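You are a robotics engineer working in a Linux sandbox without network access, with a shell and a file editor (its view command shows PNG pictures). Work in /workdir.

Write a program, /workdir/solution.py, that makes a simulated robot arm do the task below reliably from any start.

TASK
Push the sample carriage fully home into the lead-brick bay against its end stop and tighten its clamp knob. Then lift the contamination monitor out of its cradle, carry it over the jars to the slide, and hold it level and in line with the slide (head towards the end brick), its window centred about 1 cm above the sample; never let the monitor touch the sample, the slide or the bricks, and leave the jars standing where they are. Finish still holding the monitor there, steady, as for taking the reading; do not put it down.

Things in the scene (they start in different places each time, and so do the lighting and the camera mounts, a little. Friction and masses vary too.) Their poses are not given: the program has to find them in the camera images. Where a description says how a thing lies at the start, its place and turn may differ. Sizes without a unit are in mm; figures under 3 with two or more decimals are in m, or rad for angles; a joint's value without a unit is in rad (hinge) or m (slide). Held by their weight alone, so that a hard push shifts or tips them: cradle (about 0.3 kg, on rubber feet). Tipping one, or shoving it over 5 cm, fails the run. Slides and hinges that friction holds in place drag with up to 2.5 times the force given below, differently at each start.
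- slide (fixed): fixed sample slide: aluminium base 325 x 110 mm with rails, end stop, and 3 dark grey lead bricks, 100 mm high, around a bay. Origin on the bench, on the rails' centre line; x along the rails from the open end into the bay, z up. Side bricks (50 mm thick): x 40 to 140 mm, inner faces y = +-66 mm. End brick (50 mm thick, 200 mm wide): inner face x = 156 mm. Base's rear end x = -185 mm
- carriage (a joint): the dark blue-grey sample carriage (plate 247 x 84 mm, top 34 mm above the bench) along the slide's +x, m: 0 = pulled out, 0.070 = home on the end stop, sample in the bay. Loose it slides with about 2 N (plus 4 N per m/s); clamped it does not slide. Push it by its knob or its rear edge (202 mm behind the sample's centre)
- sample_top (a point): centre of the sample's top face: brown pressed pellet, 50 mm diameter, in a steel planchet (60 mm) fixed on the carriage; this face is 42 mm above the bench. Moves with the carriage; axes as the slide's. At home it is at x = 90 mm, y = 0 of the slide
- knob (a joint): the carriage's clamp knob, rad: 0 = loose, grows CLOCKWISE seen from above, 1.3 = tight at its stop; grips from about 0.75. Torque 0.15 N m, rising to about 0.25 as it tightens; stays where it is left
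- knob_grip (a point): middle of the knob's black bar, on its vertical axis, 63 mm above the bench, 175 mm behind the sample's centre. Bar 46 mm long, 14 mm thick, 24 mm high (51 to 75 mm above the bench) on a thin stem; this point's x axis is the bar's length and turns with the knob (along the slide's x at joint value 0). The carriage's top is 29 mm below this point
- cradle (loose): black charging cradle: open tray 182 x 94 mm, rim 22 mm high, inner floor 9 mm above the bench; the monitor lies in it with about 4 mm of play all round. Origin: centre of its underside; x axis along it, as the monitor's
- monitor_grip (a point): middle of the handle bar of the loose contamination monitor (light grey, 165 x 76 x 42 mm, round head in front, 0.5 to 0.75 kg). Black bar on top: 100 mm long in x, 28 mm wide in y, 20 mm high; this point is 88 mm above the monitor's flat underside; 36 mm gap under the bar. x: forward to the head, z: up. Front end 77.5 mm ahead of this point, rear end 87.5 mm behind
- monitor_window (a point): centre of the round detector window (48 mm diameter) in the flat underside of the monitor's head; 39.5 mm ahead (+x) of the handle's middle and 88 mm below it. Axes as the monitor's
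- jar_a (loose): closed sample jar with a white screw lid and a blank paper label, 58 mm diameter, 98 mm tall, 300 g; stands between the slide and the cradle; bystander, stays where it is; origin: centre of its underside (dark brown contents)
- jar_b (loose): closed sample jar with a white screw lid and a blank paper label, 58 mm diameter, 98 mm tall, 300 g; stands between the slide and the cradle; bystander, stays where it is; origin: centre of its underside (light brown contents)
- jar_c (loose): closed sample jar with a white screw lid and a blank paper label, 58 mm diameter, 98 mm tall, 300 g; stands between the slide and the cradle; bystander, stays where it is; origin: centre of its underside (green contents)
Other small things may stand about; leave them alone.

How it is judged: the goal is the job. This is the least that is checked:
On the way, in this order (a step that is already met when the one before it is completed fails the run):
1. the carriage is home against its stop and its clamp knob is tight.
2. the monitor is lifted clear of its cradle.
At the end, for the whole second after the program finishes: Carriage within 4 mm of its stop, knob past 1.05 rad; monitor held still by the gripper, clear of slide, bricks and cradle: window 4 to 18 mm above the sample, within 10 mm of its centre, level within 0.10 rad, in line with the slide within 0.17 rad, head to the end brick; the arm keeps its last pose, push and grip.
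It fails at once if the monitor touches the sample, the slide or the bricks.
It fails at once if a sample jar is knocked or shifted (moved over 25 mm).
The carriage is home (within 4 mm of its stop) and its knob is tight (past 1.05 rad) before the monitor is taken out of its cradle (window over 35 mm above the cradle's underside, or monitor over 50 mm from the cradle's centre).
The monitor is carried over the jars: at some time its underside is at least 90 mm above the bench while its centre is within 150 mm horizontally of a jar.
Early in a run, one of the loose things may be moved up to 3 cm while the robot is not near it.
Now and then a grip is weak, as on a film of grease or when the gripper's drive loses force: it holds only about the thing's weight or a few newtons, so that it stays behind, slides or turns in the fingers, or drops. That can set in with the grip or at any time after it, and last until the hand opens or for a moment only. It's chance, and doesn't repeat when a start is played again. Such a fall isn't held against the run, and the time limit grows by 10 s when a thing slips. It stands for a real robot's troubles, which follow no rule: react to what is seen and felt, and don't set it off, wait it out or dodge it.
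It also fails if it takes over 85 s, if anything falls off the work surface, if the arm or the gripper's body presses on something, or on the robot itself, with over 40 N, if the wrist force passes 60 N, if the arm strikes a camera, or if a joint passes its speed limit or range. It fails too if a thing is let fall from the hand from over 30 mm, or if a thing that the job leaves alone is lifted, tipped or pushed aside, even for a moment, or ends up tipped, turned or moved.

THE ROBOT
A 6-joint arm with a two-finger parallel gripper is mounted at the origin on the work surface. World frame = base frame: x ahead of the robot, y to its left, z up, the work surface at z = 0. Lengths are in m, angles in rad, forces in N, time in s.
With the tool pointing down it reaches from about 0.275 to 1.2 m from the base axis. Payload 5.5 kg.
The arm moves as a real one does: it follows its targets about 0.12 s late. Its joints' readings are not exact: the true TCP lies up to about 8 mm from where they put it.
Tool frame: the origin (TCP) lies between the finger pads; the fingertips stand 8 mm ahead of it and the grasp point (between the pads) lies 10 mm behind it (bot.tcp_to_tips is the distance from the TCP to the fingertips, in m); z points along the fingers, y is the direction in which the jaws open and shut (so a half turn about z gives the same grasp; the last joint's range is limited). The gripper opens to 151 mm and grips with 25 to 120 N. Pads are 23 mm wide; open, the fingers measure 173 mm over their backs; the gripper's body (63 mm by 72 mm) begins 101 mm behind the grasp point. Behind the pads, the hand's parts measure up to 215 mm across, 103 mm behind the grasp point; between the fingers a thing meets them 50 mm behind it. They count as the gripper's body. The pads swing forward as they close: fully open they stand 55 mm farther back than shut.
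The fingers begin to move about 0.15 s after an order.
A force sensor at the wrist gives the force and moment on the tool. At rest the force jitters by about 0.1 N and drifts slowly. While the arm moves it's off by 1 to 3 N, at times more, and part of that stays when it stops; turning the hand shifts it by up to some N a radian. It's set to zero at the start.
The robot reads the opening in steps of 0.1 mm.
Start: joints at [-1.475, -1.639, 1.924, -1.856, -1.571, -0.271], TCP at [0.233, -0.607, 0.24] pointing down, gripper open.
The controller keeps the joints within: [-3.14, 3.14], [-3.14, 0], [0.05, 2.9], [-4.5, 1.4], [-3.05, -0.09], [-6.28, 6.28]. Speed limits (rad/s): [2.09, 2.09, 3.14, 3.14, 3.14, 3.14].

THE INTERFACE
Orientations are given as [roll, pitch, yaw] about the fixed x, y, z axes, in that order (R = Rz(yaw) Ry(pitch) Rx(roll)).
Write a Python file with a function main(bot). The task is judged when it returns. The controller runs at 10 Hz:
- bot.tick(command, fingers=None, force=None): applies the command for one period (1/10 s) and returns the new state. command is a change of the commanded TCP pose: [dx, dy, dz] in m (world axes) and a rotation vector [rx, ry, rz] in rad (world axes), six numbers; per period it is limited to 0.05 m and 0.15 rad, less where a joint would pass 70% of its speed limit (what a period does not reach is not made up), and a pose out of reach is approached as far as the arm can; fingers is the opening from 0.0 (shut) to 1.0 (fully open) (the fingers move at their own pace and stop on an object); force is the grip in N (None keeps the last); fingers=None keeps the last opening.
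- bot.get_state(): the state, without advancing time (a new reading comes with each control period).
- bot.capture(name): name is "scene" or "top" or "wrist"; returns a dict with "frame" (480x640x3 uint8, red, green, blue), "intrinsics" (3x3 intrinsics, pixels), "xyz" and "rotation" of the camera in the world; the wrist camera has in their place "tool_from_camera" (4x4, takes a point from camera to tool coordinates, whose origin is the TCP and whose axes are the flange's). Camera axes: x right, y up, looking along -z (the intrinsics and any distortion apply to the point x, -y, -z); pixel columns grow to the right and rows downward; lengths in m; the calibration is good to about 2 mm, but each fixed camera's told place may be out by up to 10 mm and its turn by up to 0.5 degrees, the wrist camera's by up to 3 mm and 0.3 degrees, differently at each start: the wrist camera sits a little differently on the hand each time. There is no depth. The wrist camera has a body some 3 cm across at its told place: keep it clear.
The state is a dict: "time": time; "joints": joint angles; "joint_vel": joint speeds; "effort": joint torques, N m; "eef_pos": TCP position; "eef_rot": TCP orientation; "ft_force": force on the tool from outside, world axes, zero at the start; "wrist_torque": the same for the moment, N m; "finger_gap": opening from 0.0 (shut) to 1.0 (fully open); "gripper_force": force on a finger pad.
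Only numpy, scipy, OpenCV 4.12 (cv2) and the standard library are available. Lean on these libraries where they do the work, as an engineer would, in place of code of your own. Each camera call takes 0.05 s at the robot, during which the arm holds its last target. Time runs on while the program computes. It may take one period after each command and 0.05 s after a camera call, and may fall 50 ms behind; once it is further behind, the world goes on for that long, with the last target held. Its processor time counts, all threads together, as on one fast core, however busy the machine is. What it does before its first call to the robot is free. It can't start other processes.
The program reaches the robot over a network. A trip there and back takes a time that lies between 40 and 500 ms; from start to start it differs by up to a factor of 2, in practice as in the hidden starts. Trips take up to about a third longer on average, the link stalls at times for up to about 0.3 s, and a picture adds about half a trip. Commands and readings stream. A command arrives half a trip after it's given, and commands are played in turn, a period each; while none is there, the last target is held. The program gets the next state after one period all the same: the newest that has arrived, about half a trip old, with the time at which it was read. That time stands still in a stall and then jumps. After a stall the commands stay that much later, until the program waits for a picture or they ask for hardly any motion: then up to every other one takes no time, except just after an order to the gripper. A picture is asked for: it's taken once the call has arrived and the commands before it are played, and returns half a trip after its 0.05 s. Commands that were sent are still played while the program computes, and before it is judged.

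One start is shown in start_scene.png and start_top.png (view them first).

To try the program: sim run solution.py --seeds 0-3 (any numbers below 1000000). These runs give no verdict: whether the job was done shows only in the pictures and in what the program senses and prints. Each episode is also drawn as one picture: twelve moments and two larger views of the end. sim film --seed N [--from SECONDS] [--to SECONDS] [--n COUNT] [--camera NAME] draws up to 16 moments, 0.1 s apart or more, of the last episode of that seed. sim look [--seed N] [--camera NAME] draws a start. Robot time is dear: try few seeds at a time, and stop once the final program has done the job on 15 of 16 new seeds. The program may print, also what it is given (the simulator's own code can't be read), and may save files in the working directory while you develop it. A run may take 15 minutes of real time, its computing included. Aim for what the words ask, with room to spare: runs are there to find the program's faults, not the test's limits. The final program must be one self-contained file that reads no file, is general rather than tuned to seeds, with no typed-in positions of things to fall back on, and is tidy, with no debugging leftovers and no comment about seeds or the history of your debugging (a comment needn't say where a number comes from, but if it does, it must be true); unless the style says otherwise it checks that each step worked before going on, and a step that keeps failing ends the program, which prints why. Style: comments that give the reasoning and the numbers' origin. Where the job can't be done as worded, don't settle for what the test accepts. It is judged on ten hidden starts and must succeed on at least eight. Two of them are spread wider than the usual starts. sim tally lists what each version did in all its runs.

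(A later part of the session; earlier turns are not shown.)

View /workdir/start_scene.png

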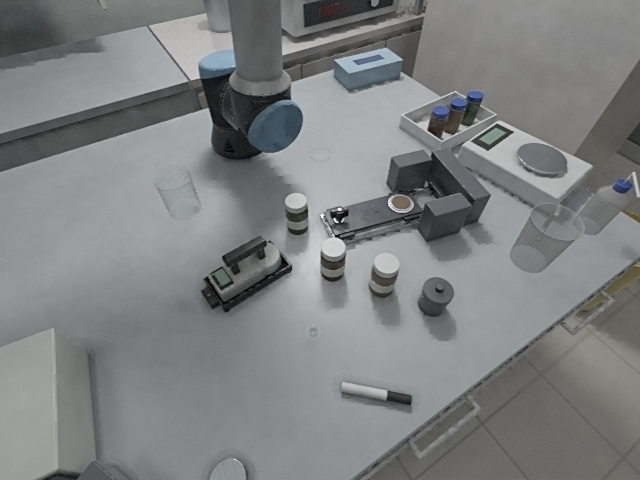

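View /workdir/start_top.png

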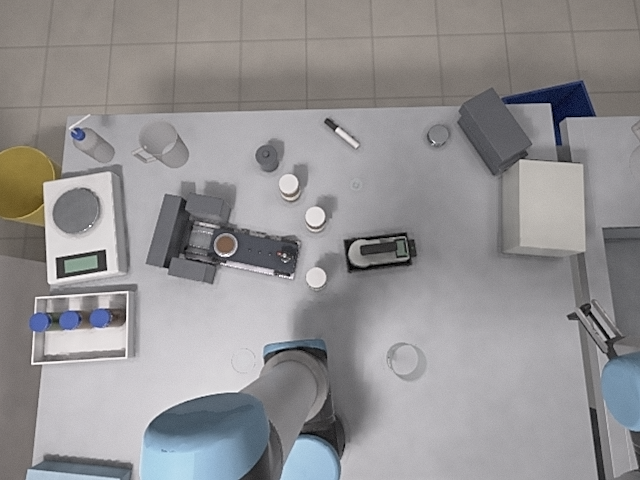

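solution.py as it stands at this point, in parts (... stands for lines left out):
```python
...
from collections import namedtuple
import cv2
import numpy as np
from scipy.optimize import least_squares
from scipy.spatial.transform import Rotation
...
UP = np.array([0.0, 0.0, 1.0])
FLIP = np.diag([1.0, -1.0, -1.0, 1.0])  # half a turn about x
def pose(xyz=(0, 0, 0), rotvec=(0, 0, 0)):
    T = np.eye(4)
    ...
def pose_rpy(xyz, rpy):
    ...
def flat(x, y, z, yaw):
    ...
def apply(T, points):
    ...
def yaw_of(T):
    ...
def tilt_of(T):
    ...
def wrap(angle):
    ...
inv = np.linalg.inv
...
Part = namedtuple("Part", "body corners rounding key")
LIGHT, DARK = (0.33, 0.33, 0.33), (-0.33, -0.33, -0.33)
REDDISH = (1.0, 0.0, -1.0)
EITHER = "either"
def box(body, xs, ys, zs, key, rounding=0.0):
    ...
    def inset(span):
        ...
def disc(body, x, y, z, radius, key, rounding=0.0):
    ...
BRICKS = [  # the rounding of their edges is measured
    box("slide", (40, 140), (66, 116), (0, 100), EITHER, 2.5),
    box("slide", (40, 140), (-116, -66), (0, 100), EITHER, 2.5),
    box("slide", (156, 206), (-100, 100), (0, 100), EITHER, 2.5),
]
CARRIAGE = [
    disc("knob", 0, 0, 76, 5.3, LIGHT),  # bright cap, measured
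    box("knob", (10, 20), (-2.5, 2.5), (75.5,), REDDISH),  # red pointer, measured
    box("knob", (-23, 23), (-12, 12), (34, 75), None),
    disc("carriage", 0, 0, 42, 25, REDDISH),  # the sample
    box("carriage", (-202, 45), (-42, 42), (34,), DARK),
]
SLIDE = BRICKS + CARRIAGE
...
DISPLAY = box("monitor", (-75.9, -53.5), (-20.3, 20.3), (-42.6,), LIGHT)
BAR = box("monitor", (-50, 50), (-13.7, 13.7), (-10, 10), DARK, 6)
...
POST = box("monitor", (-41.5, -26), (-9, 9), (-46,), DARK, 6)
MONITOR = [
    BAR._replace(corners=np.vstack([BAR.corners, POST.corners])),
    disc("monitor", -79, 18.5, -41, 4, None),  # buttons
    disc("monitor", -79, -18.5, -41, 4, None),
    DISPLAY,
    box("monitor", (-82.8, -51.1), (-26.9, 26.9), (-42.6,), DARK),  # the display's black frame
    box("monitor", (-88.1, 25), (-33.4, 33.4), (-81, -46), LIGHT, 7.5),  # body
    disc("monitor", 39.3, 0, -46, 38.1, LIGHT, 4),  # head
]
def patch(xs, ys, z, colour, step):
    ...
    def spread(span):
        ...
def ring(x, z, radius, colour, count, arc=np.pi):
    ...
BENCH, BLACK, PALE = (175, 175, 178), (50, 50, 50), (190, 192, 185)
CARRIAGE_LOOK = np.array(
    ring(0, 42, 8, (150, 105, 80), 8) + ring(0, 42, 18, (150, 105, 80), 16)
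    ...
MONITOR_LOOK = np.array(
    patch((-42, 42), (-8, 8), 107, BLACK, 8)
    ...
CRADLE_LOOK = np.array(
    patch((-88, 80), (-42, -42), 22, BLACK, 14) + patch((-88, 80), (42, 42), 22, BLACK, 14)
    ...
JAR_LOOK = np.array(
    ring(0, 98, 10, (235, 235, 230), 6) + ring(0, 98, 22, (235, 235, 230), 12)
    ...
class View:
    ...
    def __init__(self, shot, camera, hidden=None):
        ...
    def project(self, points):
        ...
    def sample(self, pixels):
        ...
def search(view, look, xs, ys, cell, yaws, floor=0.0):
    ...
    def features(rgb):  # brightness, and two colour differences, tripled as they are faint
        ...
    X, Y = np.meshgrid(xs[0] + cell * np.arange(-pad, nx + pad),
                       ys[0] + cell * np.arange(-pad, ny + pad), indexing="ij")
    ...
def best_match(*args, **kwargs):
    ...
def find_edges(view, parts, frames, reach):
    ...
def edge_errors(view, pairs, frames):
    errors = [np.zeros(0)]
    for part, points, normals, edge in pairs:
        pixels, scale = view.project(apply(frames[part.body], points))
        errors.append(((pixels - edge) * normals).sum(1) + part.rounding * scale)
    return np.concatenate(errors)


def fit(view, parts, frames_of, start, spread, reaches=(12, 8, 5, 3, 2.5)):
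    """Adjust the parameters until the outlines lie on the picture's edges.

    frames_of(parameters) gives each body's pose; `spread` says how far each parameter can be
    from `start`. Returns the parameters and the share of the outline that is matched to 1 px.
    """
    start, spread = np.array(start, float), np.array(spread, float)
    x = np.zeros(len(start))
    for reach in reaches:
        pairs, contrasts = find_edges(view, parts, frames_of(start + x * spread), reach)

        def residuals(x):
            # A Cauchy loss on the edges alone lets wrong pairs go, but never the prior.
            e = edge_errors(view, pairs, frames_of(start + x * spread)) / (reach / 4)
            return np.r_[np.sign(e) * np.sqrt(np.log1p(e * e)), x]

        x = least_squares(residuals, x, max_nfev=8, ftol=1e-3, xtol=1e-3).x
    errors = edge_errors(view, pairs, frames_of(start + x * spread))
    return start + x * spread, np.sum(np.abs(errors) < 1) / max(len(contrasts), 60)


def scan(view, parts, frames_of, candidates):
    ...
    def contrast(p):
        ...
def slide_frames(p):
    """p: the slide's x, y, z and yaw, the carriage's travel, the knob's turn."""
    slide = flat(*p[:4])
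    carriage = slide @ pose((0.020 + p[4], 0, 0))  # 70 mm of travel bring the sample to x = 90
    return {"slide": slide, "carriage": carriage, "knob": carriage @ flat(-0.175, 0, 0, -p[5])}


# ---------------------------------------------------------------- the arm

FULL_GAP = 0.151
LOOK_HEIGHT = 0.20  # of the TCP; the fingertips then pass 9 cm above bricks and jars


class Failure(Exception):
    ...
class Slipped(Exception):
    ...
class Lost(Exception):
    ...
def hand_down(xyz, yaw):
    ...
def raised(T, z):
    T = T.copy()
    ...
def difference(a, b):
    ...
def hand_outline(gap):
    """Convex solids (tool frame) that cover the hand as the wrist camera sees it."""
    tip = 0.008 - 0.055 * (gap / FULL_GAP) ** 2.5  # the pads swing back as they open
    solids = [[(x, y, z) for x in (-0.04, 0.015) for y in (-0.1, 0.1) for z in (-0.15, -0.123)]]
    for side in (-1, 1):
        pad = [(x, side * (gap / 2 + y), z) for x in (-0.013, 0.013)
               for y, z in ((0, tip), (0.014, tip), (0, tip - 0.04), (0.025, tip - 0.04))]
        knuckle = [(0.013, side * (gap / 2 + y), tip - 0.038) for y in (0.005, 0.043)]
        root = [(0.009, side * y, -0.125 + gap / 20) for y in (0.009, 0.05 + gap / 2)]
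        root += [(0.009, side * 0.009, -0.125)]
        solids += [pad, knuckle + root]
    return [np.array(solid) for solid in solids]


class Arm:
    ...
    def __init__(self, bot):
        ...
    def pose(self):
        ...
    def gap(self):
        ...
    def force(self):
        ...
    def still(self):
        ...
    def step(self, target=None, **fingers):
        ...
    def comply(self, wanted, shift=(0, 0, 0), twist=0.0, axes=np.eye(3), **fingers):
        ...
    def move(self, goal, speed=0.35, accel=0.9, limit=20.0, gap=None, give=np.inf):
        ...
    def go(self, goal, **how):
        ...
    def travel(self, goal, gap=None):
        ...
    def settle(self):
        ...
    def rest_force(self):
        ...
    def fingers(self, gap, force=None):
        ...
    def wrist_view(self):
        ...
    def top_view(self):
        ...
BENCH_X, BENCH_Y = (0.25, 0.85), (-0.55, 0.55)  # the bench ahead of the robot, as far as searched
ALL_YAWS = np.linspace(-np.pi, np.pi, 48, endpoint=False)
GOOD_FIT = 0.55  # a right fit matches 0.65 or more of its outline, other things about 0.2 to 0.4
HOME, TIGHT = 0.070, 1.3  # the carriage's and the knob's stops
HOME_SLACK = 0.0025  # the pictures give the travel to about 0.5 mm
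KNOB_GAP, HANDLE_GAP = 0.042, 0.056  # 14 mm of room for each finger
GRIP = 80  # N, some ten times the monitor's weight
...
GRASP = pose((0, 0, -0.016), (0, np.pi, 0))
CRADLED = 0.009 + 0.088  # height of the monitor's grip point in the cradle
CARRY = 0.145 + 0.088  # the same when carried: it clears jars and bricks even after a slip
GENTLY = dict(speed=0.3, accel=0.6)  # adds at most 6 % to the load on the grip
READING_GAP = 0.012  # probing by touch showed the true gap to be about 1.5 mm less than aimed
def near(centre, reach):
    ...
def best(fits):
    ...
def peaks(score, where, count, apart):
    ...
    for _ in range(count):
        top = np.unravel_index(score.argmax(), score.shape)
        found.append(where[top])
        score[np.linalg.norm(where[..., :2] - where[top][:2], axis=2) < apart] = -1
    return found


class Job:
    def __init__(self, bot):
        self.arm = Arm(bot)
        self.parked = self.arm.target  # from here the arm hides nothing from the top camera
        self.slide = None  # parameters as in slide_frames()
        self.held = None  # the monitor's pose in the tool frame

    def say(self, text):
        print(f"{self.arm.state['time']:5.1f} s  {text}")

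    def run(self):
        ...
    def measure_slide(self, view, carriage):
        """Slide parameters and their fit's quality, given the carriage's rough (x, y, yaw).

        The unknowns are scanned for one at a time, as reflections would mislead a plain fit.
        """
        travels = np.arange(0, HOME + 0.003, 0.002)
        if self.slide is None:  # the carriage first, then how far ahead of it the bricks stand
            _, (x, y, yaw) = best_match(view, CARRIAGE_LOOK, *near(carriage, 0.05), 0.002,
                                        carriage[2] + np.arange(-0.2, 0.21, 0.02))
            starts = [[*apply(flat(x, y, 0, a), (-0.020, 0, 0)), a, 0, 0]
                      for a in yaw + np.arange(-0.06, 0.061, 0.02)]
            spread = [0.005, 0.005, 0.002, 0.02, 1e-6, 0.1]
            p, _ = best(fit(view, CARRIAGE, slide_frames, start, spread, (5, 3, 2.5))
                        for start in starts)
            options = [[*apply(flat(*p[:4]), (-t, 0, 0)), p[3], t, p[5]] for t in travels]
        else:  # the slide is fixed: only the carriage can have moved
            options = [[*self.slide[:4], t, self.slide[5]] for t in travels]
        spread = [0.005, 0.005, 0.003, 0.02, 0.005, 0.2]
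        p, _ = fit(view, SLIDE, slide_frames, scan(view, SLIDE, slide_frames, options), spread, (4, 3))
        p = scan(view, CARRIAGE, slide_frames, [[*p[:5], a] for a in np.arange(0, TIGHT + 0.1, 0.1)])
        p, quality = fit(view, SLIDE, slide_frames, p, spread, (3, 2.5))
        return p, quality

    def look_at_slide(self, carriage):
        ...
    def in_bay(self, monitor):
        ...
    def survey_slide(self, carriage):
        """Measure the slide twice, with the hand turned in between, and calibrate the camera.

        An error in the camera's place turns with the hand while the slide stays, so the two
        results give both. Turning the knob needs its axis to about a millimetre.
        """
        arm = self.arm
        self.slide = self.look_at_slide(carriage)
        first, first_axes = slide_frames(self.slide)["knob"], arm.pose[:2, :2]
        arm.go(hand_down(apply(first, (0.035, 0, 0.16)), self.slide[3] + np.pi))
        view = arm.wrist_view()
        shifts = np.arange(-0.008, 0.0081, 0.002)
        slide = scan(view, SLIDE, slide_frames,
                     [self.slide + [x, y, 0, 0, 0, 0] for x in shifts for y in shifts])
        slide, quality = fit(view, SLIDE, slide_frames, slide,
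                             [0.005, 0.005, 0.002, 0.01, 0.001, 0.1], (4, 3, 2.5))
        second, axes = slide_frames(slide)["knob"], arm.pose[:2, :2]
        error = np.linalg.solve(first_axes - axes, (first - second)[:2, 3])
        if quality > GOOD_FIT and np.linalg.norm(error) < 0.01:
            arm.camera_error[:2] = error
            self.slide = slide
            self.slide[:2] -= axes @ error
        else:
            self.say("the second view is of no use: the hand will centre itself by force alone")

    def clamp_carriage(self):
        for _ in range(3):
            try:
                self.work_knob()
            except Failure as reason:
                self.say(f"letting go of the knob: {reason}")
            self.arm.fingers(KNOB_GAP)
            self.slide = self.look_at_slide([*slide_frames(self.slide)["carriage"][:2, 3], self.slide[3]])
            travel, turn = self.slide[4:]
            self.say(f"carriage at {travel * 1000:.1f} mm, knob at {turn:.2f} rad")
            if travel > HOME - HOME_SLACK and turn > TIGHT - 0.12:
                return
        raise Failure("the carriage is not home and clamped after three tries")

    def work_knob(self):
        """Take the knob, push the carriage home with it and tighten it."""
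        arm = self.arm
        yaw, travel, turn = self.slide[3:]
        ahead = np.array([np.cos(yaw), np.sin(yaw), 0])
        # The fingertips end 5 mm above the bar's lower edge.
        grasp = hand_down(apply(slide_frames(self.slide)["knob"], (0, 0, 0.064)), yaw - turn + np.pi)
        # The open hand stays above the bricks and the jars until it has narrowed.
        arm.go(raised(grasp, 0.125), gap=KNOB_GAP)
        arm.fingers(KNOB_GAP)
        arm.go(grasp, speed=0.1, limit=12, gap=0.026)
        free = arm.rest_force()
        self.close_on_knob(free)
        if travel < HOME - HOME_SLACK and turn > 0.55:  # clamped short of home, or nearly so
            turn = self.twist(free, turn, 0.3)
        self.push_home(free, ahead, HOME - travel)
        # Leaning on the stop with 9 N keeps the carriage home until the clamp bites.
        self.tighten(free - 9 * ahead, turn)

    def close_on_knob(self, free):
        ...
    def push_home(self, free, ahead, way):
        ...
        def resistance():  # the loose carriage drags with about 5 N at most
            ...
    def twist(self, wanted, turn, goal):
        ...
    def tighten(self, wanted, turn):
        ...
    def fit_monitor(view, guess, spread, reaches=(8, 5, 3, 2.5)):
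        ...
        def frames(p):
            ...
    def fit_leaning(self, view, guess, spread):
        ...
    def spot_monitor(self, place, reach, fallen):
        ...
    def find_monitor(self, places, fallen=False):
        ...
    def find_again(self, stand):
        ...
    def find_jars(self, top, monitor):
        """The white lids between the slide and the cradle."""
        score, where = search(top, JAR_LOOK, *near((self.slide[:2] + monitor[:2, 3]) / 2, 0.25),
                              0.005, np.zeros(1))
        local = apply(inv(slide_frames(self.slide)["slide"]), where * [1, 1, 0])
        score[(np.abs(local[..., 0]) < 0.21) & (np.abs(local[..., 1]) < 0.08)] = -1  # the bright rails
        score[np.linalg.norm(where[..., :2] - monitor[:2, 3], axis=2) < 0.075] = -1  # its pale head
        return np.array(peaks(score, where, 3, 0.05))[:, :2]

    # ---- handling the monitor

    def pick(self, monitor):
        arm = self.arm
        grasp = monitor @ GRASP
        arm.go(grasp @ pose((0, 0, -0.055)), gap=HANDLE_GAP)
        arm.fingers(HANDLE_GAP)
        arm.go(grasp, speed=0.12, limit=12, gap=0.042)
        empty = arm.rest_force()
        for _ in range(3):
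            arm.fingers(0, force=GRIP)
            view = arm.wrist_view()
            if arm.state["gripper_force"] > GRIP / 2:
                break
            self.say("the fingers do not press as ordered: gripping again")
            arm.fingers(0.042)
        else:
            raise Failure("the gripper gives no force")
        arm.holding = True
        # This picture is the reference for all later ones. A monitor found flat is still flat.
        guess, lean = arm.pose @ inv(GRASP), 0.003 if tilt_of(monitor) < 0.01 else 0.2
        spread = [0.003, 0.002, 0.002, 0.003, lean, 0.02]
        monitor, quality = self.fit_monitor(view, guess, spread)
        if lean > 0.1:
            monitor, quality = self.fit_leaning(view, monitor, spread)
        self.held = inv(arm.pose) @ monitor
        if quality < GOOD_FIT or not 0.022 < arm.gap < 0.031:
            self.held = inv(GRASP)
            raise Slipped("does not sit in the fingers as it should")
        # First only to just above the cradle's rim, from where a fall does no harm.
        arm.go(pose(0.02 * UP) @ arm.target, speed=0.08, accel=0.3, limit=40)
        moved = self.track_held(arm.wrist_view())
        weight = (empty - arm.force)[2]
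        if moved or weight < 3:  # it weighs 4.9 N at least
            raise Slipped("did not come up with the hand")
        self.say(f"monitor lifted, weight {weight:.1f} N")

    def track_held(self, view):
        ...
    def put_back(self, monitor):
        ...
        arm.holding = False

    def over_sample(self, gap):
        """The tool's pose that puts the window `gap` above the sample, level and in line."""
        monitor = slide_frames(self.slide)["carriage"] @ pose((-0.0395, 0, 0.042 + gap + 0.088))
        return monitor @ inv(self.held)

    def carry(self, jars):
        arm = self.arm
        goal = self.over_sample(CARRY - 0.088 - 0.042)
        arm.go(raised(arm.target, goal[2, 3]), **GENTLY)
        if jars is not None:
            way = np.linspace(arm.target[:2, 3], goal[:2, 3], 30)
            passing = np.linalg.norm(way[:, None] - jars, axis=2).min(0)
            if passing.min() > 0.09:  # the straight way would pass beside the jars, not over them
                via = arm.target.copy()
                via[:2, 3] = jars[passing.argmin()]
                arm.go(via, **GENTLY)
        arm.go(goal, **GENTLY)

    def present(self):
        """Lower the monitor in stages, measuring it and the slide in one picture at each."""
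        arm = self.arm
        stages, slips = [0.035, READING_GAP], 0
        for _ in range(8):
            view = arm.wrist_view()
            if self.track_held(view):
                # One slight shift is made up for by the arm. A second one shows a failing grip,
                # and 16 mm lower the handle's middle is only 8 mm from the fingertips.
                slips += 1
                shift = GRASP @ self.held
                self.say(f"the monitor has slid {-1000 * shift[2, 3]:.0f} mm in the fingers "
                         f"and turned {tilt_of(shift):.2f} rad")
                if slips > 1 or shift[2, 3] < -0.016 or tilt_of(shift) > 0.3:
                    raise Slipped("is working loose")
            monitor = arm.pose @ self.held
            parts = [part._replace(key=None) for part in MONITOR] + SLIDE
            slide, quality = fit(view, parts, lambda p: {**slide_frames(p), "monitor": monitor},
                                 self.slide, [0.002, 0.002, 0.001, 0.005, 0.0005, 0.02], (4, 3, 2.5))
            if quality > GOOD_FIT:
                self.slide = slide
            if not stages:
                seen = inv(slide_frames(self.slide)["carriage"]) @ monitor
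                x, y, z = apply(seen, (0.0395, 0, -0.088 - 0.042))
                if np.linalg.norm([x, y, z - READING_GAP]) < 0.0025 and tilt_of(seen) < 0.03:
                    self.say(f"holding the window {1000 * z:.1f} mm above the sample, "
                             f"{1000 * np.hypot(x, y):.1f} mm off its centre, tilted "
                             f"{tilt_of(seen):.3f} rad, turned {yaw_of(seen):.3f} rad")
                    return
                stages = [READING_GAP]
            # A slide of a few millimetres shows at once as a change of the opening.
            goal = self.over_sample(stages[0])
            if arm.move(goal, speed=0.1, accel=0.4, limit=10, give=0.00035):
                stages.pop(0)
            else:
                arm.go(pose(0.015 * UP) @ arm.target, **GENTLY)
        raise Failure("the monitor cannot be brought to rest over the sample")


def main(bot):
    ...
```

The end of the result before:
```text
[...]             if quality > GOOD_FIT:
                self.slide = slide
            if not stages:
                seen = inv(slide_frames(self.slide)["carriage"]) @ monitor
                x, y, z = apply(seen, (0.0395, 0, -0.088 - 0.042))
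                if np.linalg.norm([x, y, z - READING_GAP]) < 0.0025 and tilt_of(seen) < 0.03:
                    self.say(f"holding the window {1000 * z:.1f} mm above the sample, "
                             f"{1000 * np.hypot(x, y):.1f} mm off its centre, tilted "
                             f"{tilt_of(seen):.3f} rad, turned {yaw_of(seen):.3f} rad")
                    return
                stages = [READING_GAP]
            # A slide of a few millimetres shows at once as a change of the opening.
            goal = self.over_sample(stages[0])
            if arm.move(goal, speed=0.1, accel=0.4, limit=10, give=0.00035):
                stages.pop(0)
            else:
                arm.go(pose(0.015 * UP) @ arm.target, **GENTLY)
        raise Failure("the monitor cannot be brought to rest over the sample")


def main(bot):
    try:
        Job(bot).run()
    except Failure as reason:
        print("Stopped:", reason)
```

```bash
cd /workdir; python3 - <<'E'
def rep(a,b):
    global s
    assert s.count(a)==1,a
    s=s.replace(a,b)
s=open('solution.py').read()
rep('''        p, _ = fit(view, SLIDE, slide_frames, scan(view, SLIDE, slide_frames, options), spread, (4, 3))
        p = scan(view, CARRIAGE, slide_frames, [[*p[:5], a] for a in np.arange(0, TIGHT + 0.1, 0.1)])
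        p, quality = fit(view, SLIDE, slide_frames, p, spread, (3, 2.5))
        return p, quality
''','''        p = scan(view, SLIDE, slide_frames, options)
        p, _ = fit(view, SLIDE, slide_frames, p, spread, (4, 3))
        p = scan(view, CARRIAGE, slide_frames, [[*p[:5], a] for a in np.linspace(0, TIGHT, 14)])
        return fit(view, SLIDE, slide_frames, p, spread, (3, 2.5))
''')
rep('''            self.slide = self.look_at_slide([*slide_frames(self.slide)["carriage"][:2, 3], self.slide[3]])
''','''            home = slide_frames([*self.slide[:4], HOME, 0])["carriage"]
            self.slide = self.look_at_slide([*home[:2, 3], yaw_of(home)])
''')
rep('''        grasp = hand_down(apply(slide_frames(self.slide)["knob"], (0, 0, 0.064)), yaw - turn + np.pi)
''','''        knob = slide_frames(self.slide)["knob"]
        grasp = hand_down(apply(knob, (0, 0, 0.064)), yaw_of(knob) + np.pi)
''')
rep('''        score[(np.abs(local[..., 0]) < 0.21) & (np.abs(local[..., 1]) < 0.08)] = -1  # the bright rails
        score[np.linalg.norm(where[..., :2] - monitor[:2, 3], axis=2) < 0.075] = -1  # its pale head
''','''        # The slide's bright rails and the monitor's pale head could pass for lids.
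        score[(np.abs(local[..., 0]) < 0.21) & (np.abs(local[..., 1]) < 0.08)] = -1
        score[np.linalg.norm(where[..., :2] - monitor[:2, 3], axis=2) < 0.075] = -1
''')
rep('''            slide, quality = fit(view, parts, lambda p: {**slide_frames(p), "monitor": monitor},
                                 self.slide, [0.002, 0.002, 0.001, 0.005, 0.0005, 0.02], (4, 3, 2.5))
''','''            spread = [0.002, 0.002, 0.001, 0.005, 0.0005, 0.02]
            slide, quality = fit(view, parts, lambda p: {**slide_frames(p), "monitor": monitor},
                                 self.slide, spread, (4, 3, 2.5))
''')
rep("and 16 mm lower the handle's middle is only 8 mm from the fingertips","and 20 mm lower the handle's middle is only 4 mm from the fingertips")
rep("shift[2, 3] < -0.016","shift[2, 3] < -0.020")
rep("One slight shift is made up","One shift is made up")
rep("start, spread, reaches=(12, 8, 5, 3, 2.5)):","start, spread, reaches):")
rep("from `start`. Returns the parameters and the share of the outline that is matched to 1 px.","from `start`; `reaches` are the search distances (px) of the successive rounds. Returns the\n    parameters and the share of the outline that is matched to 1 px.")
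rep('''"""Convex solids (tool frame) that cover the hand as the wrist camera sees it."""''','''"""Convex solids (tool frame) that cover the hand, matched by eye to wrist pictures."""''')
rep('''class Job:
''','''class Job:
    """The steps of the task, and what has been measured so far."""

''')
rep('''    def pick(self, monitor):
''','''    def pick(self, monitor):
        """Grip the handle, lift a little, and check by sight and weight that it came along."""
''')
rep('''    def carry(self, jars):
''','''    def carry(self, jars):
        """Straight up, then level over the jars to above the bay."""
''')
rep('''    def clamp_carriage(self):
''','''    def clamp_carriage(self):
        """Work the knob until a picture shows the carriage home and the knob tight."""
''')
open('solution.py','w').write(s)
E
awk 'length>100{print NR": "length}' solution.py
cat > inj2.py <<'E'

_ph=Job.push_home; _n=[]
def ph(self,free,ahead,way):
    if not _n:
        _n.append(1)
        for i in range(8): self.arm.comply(free,.003*ahead,axes=np.eye(3)-np.outer(ahead,ahead))
        self.twist(free,self.slide[5],1.0); raise Failure('INJECTED')
    _ph(self,free,ahead,way)
Job.push_home=ph
E
cat solution.py inj2.py wrap.py > devrun.py; sim run devrun.py --seeds 11
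```

```text
seed 11: ran (50.07 s, 1.23 s of it while the program computed)
  peaks (forces smoothed over 0.04 s; joint_speed as a share of its limit): {'wrist_N': 19.34, 'joint_speed': 0.5}
  printed:
    log 12
     15.3 s  letting go of the knob: INJECTED
     18.4 s  carriage at 31.5 mm, knob at 1.01 rad
     34.4 s  carriage at 70.4 mm, knob at 1.33 rad
     41.7 s  monitor lifted, weight 5.7 N
     48.7 s  holding the window 11.4 mm above the sample, 0.6 mm off its centre, tilted 0.001 rad, turned -0.001 rad
seed 11 drawn, picture: /workdir/pics/film_17_11.png
1 run
```

```bash
cd /workdir; sim run solution.py --seeds 100-103; sim run solution.py --seeds 104-107
```

```text
seed 100: ran (48.5 s, 1.58 s of it while the program computed)
  peaks (forces smoothed over 0.04 s; joint_speed as a share of its limit): {'wrist_N': 21.19, 'joint_speed': 0.54}
  printed:
     21.8 s  carriage at 70.2 mm, knob at 1.10 rad
     32.7 s  carriage at 70.3 mm, knob at 1.33 rad
     40.6 s  monitor lifted, weight 5.5 N
     47.1 s  holding the window 11.5 mm above the sample, 0.5 mm off its centre, tilted 0.001 rad, turned 0.000 rad
seed 101: ran (35.78 s, 1.3 s of it while the program computed)
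  peaks (forces smoothed over 0.04 s; joint_speed as a share of its limit): {'wrist_N': 18.05, 'joint_speed': 0.55}
  printed:
     20.8 s  carriage at 69.9 mm, knob at 1.33 rad
     27.8 s  monitor lifted, weight 6.3 N
     34.5 s  holding the window 11.4 mm above the sample, 0.7 mm off its centre, tilted 0.001 rad, turned -0.000 rad
seed 102: stopped at 26.66 s: the force at the wrist passed 60 N (26.66 s, 1.12 s of it while the program computed)
  peaks (forces smoothed over 0.04 s; joint_speed as a share of its limit): {'wrist_N': 61.72, 'joint_speed': 0.47}
  printed:
     23.4 s  carriage at 70.2 mm, knob at -0.00 rad
seed 103: ran (34.69 s, 1.28 s of it while the program computed)
  peaks (forces smoothed over 0.04 s; joint_speed as a share of its limit): {'wrist_N': 22.46, 'joint_speed': 0.53}
  printed:
     19.7 s  carriage at 69.8 mm, knob at 1.32 rad
     26.6 s  monitor lifted, weight 6.8 N
     33.4 s  holding the window 11.5 mm above the sample, 1.0 mm off its centre, tilted 0.001 rad, turned -0.000 rad
seed 100 drawn, picture: /workdir/pics/film_21_100.png
seed 101 drawn, picture: /workdir/pics/film_21_101.png
seed 102 drawn, picture: /workdir/pics/film_21_102.png
seed 103 drawn, picture: /workdir/pics/film_21_103.png
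4 run
seed 104: ran (37.63 s, 1.15 s of it while the program computed)
  peaks (forces smoothed over 0.04 s; joint_speed as a share of its limit): {'wrist_N': 18.85, 'joint_speed': 0.56}
  printed:
     22.0 s  carriage at 70.3 mm, knob at 1.34 rad
     29.4 s  monitor lifted, weight 5.4 N
     36.3 s  holding the window 11.4 mm above the sample, 0.6 mm off its centre, tilted 0.001 rad, turned -0.001 rad
seed 105: ran (39.58 s, 1.33 s of it while the program computed)
  peaks (forces smoothed over 0.04 s; joint_speed as a share of its limit): {'wrist_N': 23.2, 'joint_speed': 0.46}
  printed:
     22.5 s  carriage at 69.9 mm, knob at 1.33 rad
     30.4 s  monitor lifted, weight 5.9 N
     38.2 s  holding the window 11.4 mm above the sample, 0.6 mm off its centre, tilted 0.001 rad, turned -0.000 rad
seed 106: ran (36.43 s, 1.23 s of it while the program computed)
  peaks (forces smoothed over 0.04 s; joint_speed as a share of its limit): {'wrist_N': 23.95, 'joint_speed': 0.56}
  printed:
     21.5 s  carriage at 69.7 mm, knob at 1.34 rad
     28.6 s  monitor lifted, weight 5.7 N
     35.1 s  holding the window 11.4 mm above the sample, 0.6 mm off its centre, tilted 0.001 rad, turned 0.000 rad
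seed 107: ran (38.06 s, 1.27 s of it while the program computed)
  peaks (forces smoothed over 0.04 s; joint_speed as a share of its limit): {'wrist_N': 19.18, 'joint_speed': 0.6}
  printed:
     22.3 s  carriage at 69.3 mm, knob at 1.32 rad
     29.7 s  monitor lifted, weight 5.3 N
     36.7 s  holding the window 11.4 mm above the sample, 0.5 mm off its centre, tilted 0.001 rad, turned 0.000 rad
seed 104 drawn, picture: /workdir/pics/film_25_104.png
seed 105 drawn, picture: /workdir/pics/film_25_105.png
seed 106 drawn, picture: /workdir/pics/film_25_106.png
seed 107 drawn, picture: /workdir/pics/film_25_107.png
4 run
```

```bash
cd /workdir; sim film --seed 102 --from 21 --to 26.6 --n 4 --camera wrist; sim film --seed 100 --from 18 --to 22 --n 4 --camera wrist; ls -t pics | head -3
```

View /workdir/pics/film_21_102.png

```text
picture: /workdir/pics/part_1_102.png
picture: /workdir/pics/part_2_100.png
part_2_100.png
part_1_102.png
film_25_107.png
```

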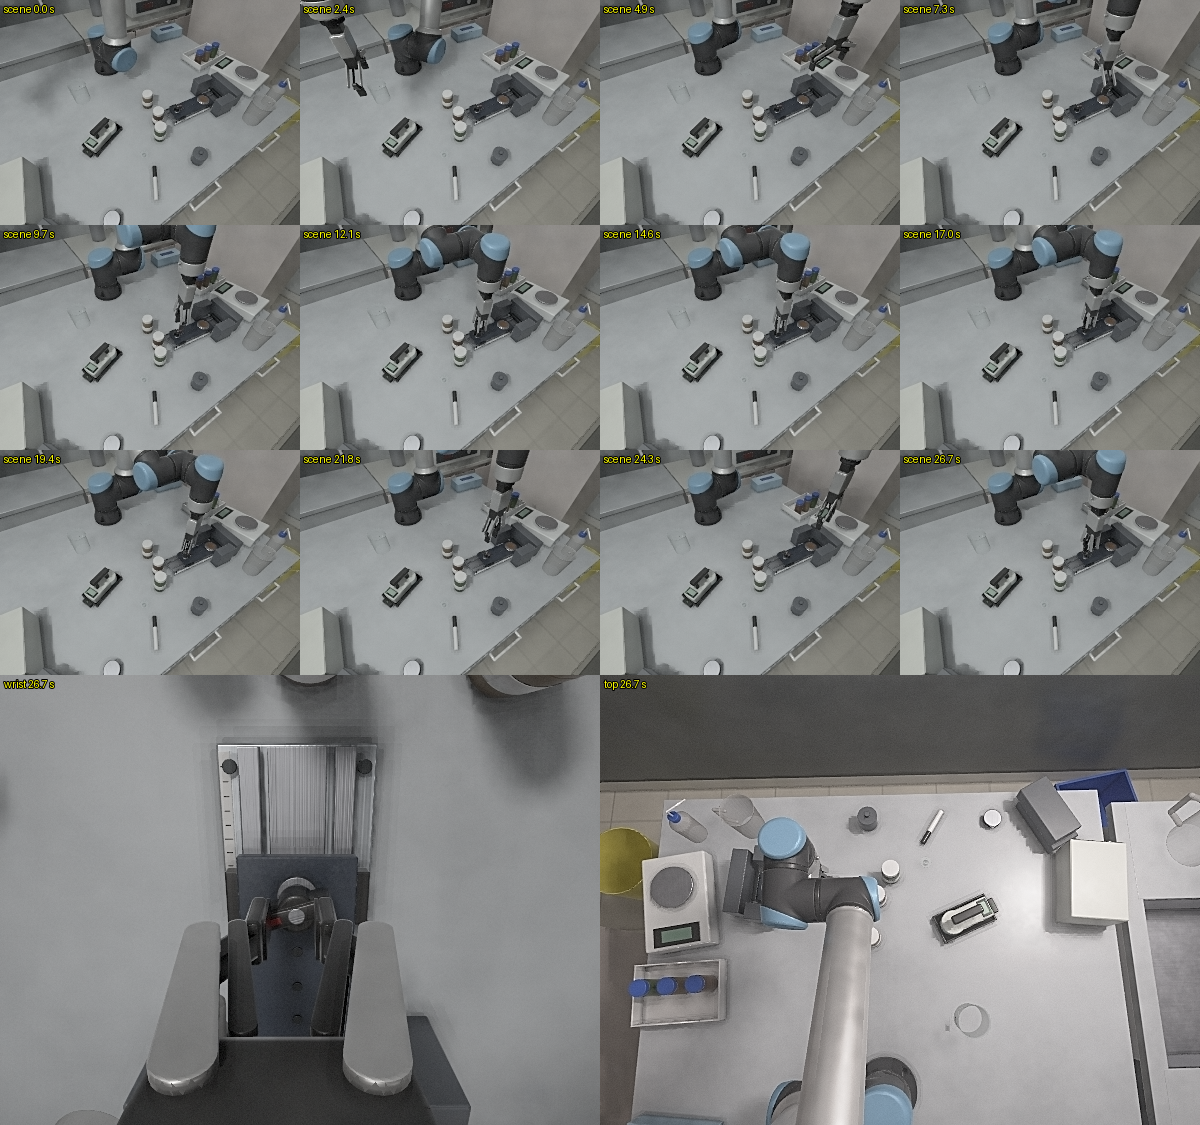

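```bash
cd /workdir; python3 - <<'E'
def rep(a,b):
    global s
    assert s.count(a)==1,a
    s=s.replace(a,b)
s=open('solution.py').read()
rep('''        p = scan(view, CARRIAGE, slide_frames, [[*p[:5], a] for a in np.linspace(0, TIGHT, 14)])
        return fit(view, SLIDE, slide_frames, p, spread, (3, 2.5))
''','''        turn = pointer_turn(view, p)
        if turn is None:
            return p, 0.0
        spread[5] = 0.03
        return fit(view, SLIDE, slide_frames, [*p[:5], turn], spread, (3, 2.5))
''')
rep('''-p[5])}

''','''-p[5])}


def pointer_turn(view, p):
    """The knob's turn, from where on its circle the red pointer lies; None if it is not seen."""
    turns = np.arange(-0.5, 1.8, 0.02)
    pointer = np.array([(x, y, 75.5) for x in range(11, 20, 2) for y in (-1.5, 0, 1.5)]) / 1000
    points = np.array([apply(slide_frames([*p[:5], turn])["knob"], pointer) for turn in turns])
    redness = (view.sample(view.project(points)[0]) @ [1, -0.5, -0.5]).mean(1)
    redness -= np.median(redness)
    if redness.max() < 12:
        return None
    return np.average(turns, weights=np.maximum(redness - redness.max() / 2, 0))

''')
open('solution.py','w').write(s)
E
cat > t10.py <<'E'
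from solution import *
import solution as S,dev,sys
src=open('solution.py').read(); exec(src[src.index('def pointer_turn'):src.index('# ---------------------------------------------------------------- the arm')].replace("    if redness.max()","    print(f'red {redness.max():.0f} ptr {np.average(turns, weights=np.maximum(redness - redness.max() / 2, 0)):.2f}',end=' ')\n    if redness.max()"),S.__dict__)
np.set_printoptions(precision=4,suppress=True,linewidth=160)
for k in sys.argv[1:]:
    J=Job.__new__(Job); J.slide=None
    L=[x for x in dev.load(k) if x[0]!='tick']; top=View(L[0][1],pose_rpy(L[0][1]['xyz'],L[0][1]['rotation']))
    car=best_match(top, CARRIAGE_LOOK, BENCH_X, BENCH_Y, 0.005, ALL_YAWS)[1]
    for n,c,s in L[1:]:
        T=pose_rpy(s['eef_pos'],s['eef_rot'])
        if n=='wrist' and abs(T[2,3]-.25)<.002:
            v=View(c,T@c['tool_from_camera'],[apply(T,x) for x in hand_outline(s['finger_gap']*FULL_GAP)])
            p,q=J.measure_slide(v,car); print(k,p,round(q,2))
            if J.slide is None: J.slide=p
E
python3 t10.py $(seq 0 12)
```

View /workdir/pics/part_2_100.png

```text
red 65 ptr 0.17 0 [ 0.497   0.1731 -0.0007  1.3234  0.0002  0.1762] 0.78
red 63 ptr 1.32 0 [ 0.4973  0.173  -0.0001  1.3232  0.0698  1.3237] 0.75
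red 68 ptr 0.08 1 [ 0.5859 -0.2436 -0.0008  1.7888  0.0229  0.0815] 0.76
red 65 ptr 1.32 1 [ 0.5859 -0.2438 -0.0006  1.789   0.0697  1.3212] 0.72
red 62 ptr 0.12 2 [ 0.4851  0.1875 -0.002   1.3561  0.0189  0.116 ] 0.75
red 58 ptr 1.32 2 [ 0.4849  0.1873 -0.0012  1.3572  0.0699  1.3191] 0.78
red 62 ptr 0.20 3 [ 0.4377 -0.1953 -0.0006  1.604   0.0166  0.2015] 0.7
red 61 ptr 1.33 3 [ 0.4379 -0.1956 -0.0002  1.6045  0.0696  1.3338] 0.7
red 66 ptr 0.24 4 [ 0.6167  0.1586 -0.0038  1.3571  0.023   0.2437] 0.77
red 68 ptr 1.32 4 [ 0.6167  0.1586 -0.004   1.3569  0.0696  1.3217] 0.75
red 68 ptr 0.24 5 [ 0.5637 -0.3182 -0.0028  1.4535  0.0286  0.2368] 0.77
red 67 ptr 1.32 5 [ 0.5637 -0.3183 -0.0026  1.4532  0.0697  1.3197] 0.77
red 65 ptr 0.20 6 [0.641  0.177  0.0009 1.5022 0.0289 0.2028] 0.8
red 66 ptr 1.31 6 [0.641  0.1769 0.0007 1.5017 0.0696 1.3162] 0.76
red 67 ptr 0.14 7 [ 0.5954 -0.2976 -0.0009  1.4286  0.0128  0.1399] 0.76
red 67 ptr 1.33 7 [ 0.5955 -0.2974 -0.0011  1.429   0.0695  1.3275] 0.72
red 62 ptr 0.19 8 [ 0.5121  0.2943 -0.0009  1.7053  0.0054  0.1923] 0.67
red 60 ptr 0.20 8 [ 0.5092  0.2942 -0.0011  1.7042  0.005   0.205 ] 0.66
red 61 ptr 1.33 8 [ 0.512   0.2942 -0.0005  1.7049  0.0699  1.33  ] 0.72
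red 51 ptr 0.26 9 [ 0.6066 -0.2185 -0.0007  1.7016  0.0241  0.2653] 0.77
red 50 ptr 1.32 9 [ 0.6064 -0.2188  0.0001  1.702   0.0702  1.3235] 0.75
red 68 ptr 0.20 10 [ 0.5938  0.1585 -0.0024  1.3897  0.0222  0.2051] 0.82
red 72 ptr 1.32 10 [ 0.5936  0.1583 -0.0024  1.3894  0.07    1.317 ] 0.75
red 67 ptr 0.14 11 [ 0.5955 -0.2975 -0.0008  1.4287  0.0127  0.1418] 0.73
red 68 ptr 1.33 11 [ 0.5954 -0.2975 -0.0009  1.4292  0.0696  1.3259] 0.7
red 61 ptr 0.03 12 [ 0.5427  0.1636 -0.0013  1.3272  0.0083  0.032 ] 0.71
red 59 ptr 1.00 12 [ 0.5431  0.1634 -0.002   1.3278  0.0316  1.01  ] 0.76
red 59 ptr 1.33 12 [ 0.543   0.1633 -0.0016  1.3277  0.0703  1.3296] 0.75
```

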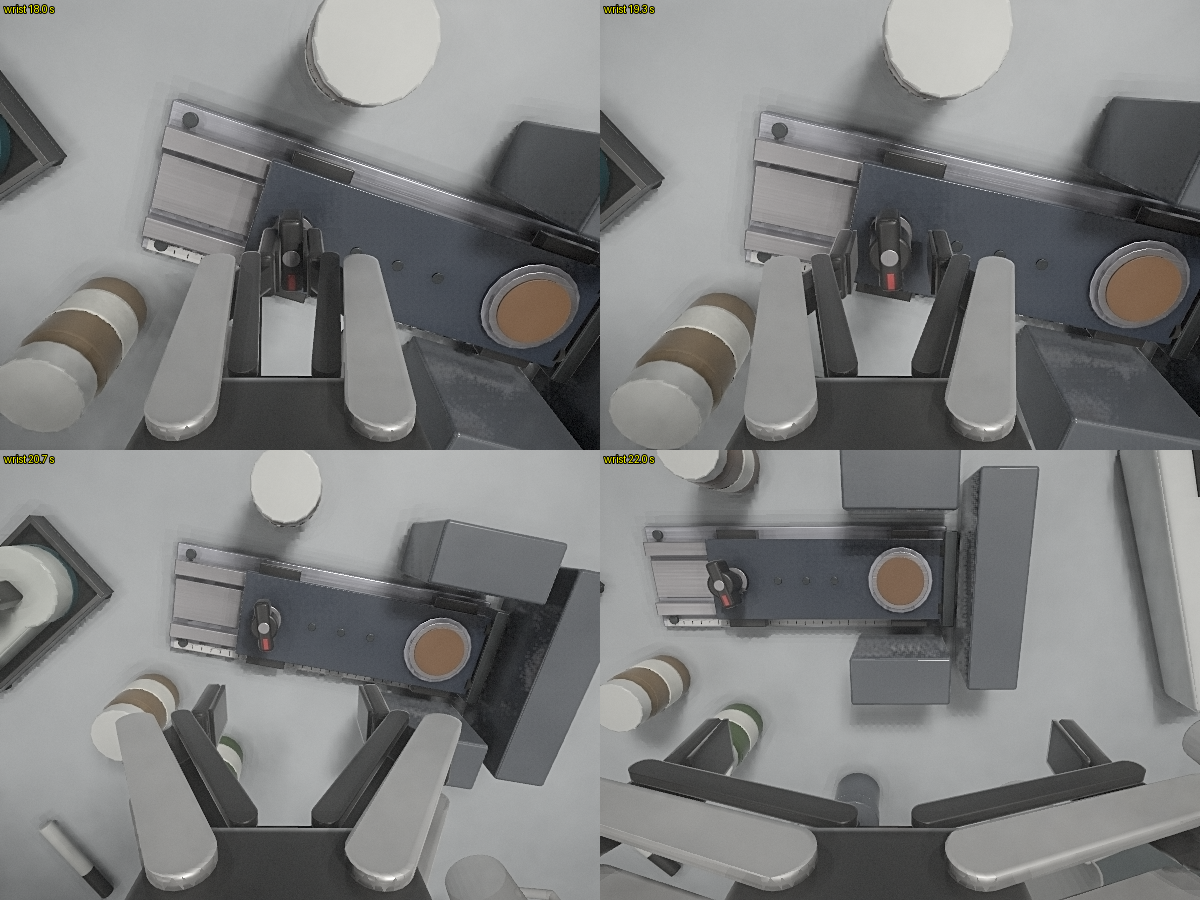

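```bash
cd /workdir; python3 - <<'E'
def rep(a,b):
    global s
    assert s.count(a)==1,a
    s=s.replace(a,b)
s=open('solution.py').read()
rep("    if redness.max() < 12:\n","    if redness.max() < 20:  # the pointer gives 50 to 70\n")
rep("[0.005, 0.005, 0.002, 0.01, 0.001, 0.1], (4, 3, 2.5))","[0.005, 0.005, 0.002, 0.01, 0.001, 0.01], (4, 3, 2.5))")
rep('''        arm.go(grasp, speed=0.1, limit=12, gap=0.026)
''','''        # The fingertips creep past the bar's top, so that landing on it would be felt in time.
        arm.go(raised(grasp, 0.086), speed=0.12, limit=12)
        arm.go(raised(grasp, 0.080), speed=0.007, limit=7)
        arm.go(grasp, speed=0.06, limit=12, gap=0.026)
''')
rep('''        # The fingertips end 5 mm above the bar's lower edge.
        knob = slide_frames(self.slide)["knob"]
''','''        knob = slide_frames(self.slide)["knob"]
        # The fingertips end 5 mm above the bar's lower edge.
''')
open('solution.py','w').write(s)
E
sim run solution.py --seeds 102;  sim run solution.py --seeds 200-203; sim run solution.py --seeds 204-207
```

```text
seed 102: ran (40.19 s, 1.16 s of it while the program computed)
  peaks (forces smoothed over 0.04 s; joint_speed as a share of its limit): {'wrist_N': 20.56, 'joint_speed': 0.57}
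  printed:
     24.5 s  carriage at 70.2 mm, knob at 1.32 rad
     31.9 s  monitor lifted, weight 6.5 N
     38.8 s  holding the window 11.2 mm above the sample, 0.8 mm off its centre, tilted 0.001 rad, turned -0.000 rad
seed 102 drawn, picture: /workdir/pics/film_26_102.png
1 run
seed 200: ran (50.48 s, 1.81 s of it while the program computed)
  peaks (forces smoothed over 0.04 s; joint_speed as a share of its limit): {'wrist_N': 17.6, 'joint_speed': 0.47}
  printed:
     24.7 s  carriage at 69.8 mm, knob at 1.33 rad
     32.6 s  the monitor did not come up with the hand: putting it back for a new grip
     39.6 s  the fingers do not press as ordered: gripping again
     41.6 s  monitor lifted, weight 6.8 N
     49.1 s  holding the window 11.3 mm above the sample, 0.7 mm off its centre, tilted 0.001 rad, turned -0.001 rad
seed 201: ran (39.88 s, 1.28 s of it while the program computed)
  peaks (forces smoothed over 0.04 s; joint_speed as a share of its limit): {'wrist_N': 18.49, 'joint_speed': 0.5}
  printed:
     24.3 s  carriage at 70.4 mm, knob at 1.34 rad
     31.6 s  monitor lifted, weight 6.1 N
     38.5 s  holding the window 11.4 mm above the sample, 0.7 mm off its centre, tilted 0.001 rad, turned -0.001 rad
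seed 202: ran (39.66 s, 1.42 s of it while the program computed)
  peaks (forces smoothed over 0.04 s; joint_speed as a share of its limit): {'wrist_N': 18.34, 'joint_speed': 0.53}
  printed:
     23.9 s  carriage at 70.3 mm, knob at 1.34 rad
     31.3 s  monitor lifted, weight 6.4 N
     35.4 s  the monitor has slid 9 mm in the fingers and turned 0.00 rad
     38.2 s  holding the window 11.2 mm above the sample, 0.7 mm off its centre, tilted 0.001 rad, turned -0.000 rad
seed 203: ran (39.4 s, 1.02 s of it while the program computed)
  peaks (forces smoothed over 0.04 s; joint_speed as a share of its limit): {'wrist_N': 18.78, 'joint_speed': 0.53}
  printed:
     23.8 s  carriage at 69.8 mm, knob at 1.33 rad
     31.5 s  monitor lifted, weight 7.6 N
     38.1 s  holding the window 11.2 mm above the sample, 0.7 mm off its centre, tilted 0.002 rad, turned -0.001 rad
seed 200 drawn, picture: /workdir/pics/film_30_200.png
seed 201 drawn, picture: /workdir/pics/film_30_201.png
seed 202 drawn, picture: /workdir/pics/film_30_202.png
seed 203 drawn, picture: /workdir/pics/film_30_203.png
4 run
seed 204: ran (39.58 s, 1.28 s of it while the program computed)
  peaks (forces smoothed over 0.04 s; joint_speed as a share of its limit): {'wrist_N': 19.29, 'joint_speed': 0.52}
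  printed:
     24.1 s  carriage at 69.8 mm, knob at 1.34 rad
     31.3 s  monitor lifted, weight 5.3 N
     38.2 s  holding the window 11.4 mm above the sample, 0.5 mm off its centre, tilted 0.001 rad, turned -0.000 rad
seed 205: ran (39.95 s, 1.23 s of it while the program computed)
  peaks (forces smoothed over 0.04 s; joint_speed as a share of its limit): {'wrist_N': 19.64, 'joint_speed': 0.54}
  printed:
     24.0 s  carriage at 69.9 mm, knob at 1.34 rad
     31.4 s  monitor lifted, weight 6.2 N
     38.6 s  holding the window 11.4 mm above the sample, 0.6 mm off its centre, tilted 0.001 rad, turned 0.000 rad
seed 206: ran (39.81 s, 1.18 s of it while the program computed)
  peaks (forces smoothed over 0.04 s; joint_speed as a share of its limit): {'wrist_N': 20.8, 'joint_speed': 0.52}
  printed:
     24.6 s  carriage at 69.7 mm, knob at 1.32 rad
     32.1 s  monitor lifted, weight 5.6 N
     38.5 s  holding the window 11.3 mm above the sample, 0.6 mm off its centre, tilted 0.001 rad, turned -0.000 rad
seed 207: ran (38.99 s, 1.2 s of it while the program computed)
  peaks (forces smoothed over 0.04 s; joint_speed as a share of its limit): {'wrist_N': 16.41, 'joint_speed': 0.57}
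  printed:
     23.7 s  carriage at 69.8 mm, knob at 1.34 rad
     31.0 s  monitor lifted, weight 6.6 N
     37.6 s  holding the window 11.2 mm above the sample, 0.7 mm off its centre, tilted 0.001 rad, turned 0.000 rad
seed 204 drawn, picture: /workdir/pics/film_34_204.png
seed 205 drawn, picture: /workdir/pics/film_34_205.png
seed 206 drawn, picture: /workdir/pics/film_34_206.png
seed 207 drawn, picture: /workdir/pics/film_34_207.png
4 run
```

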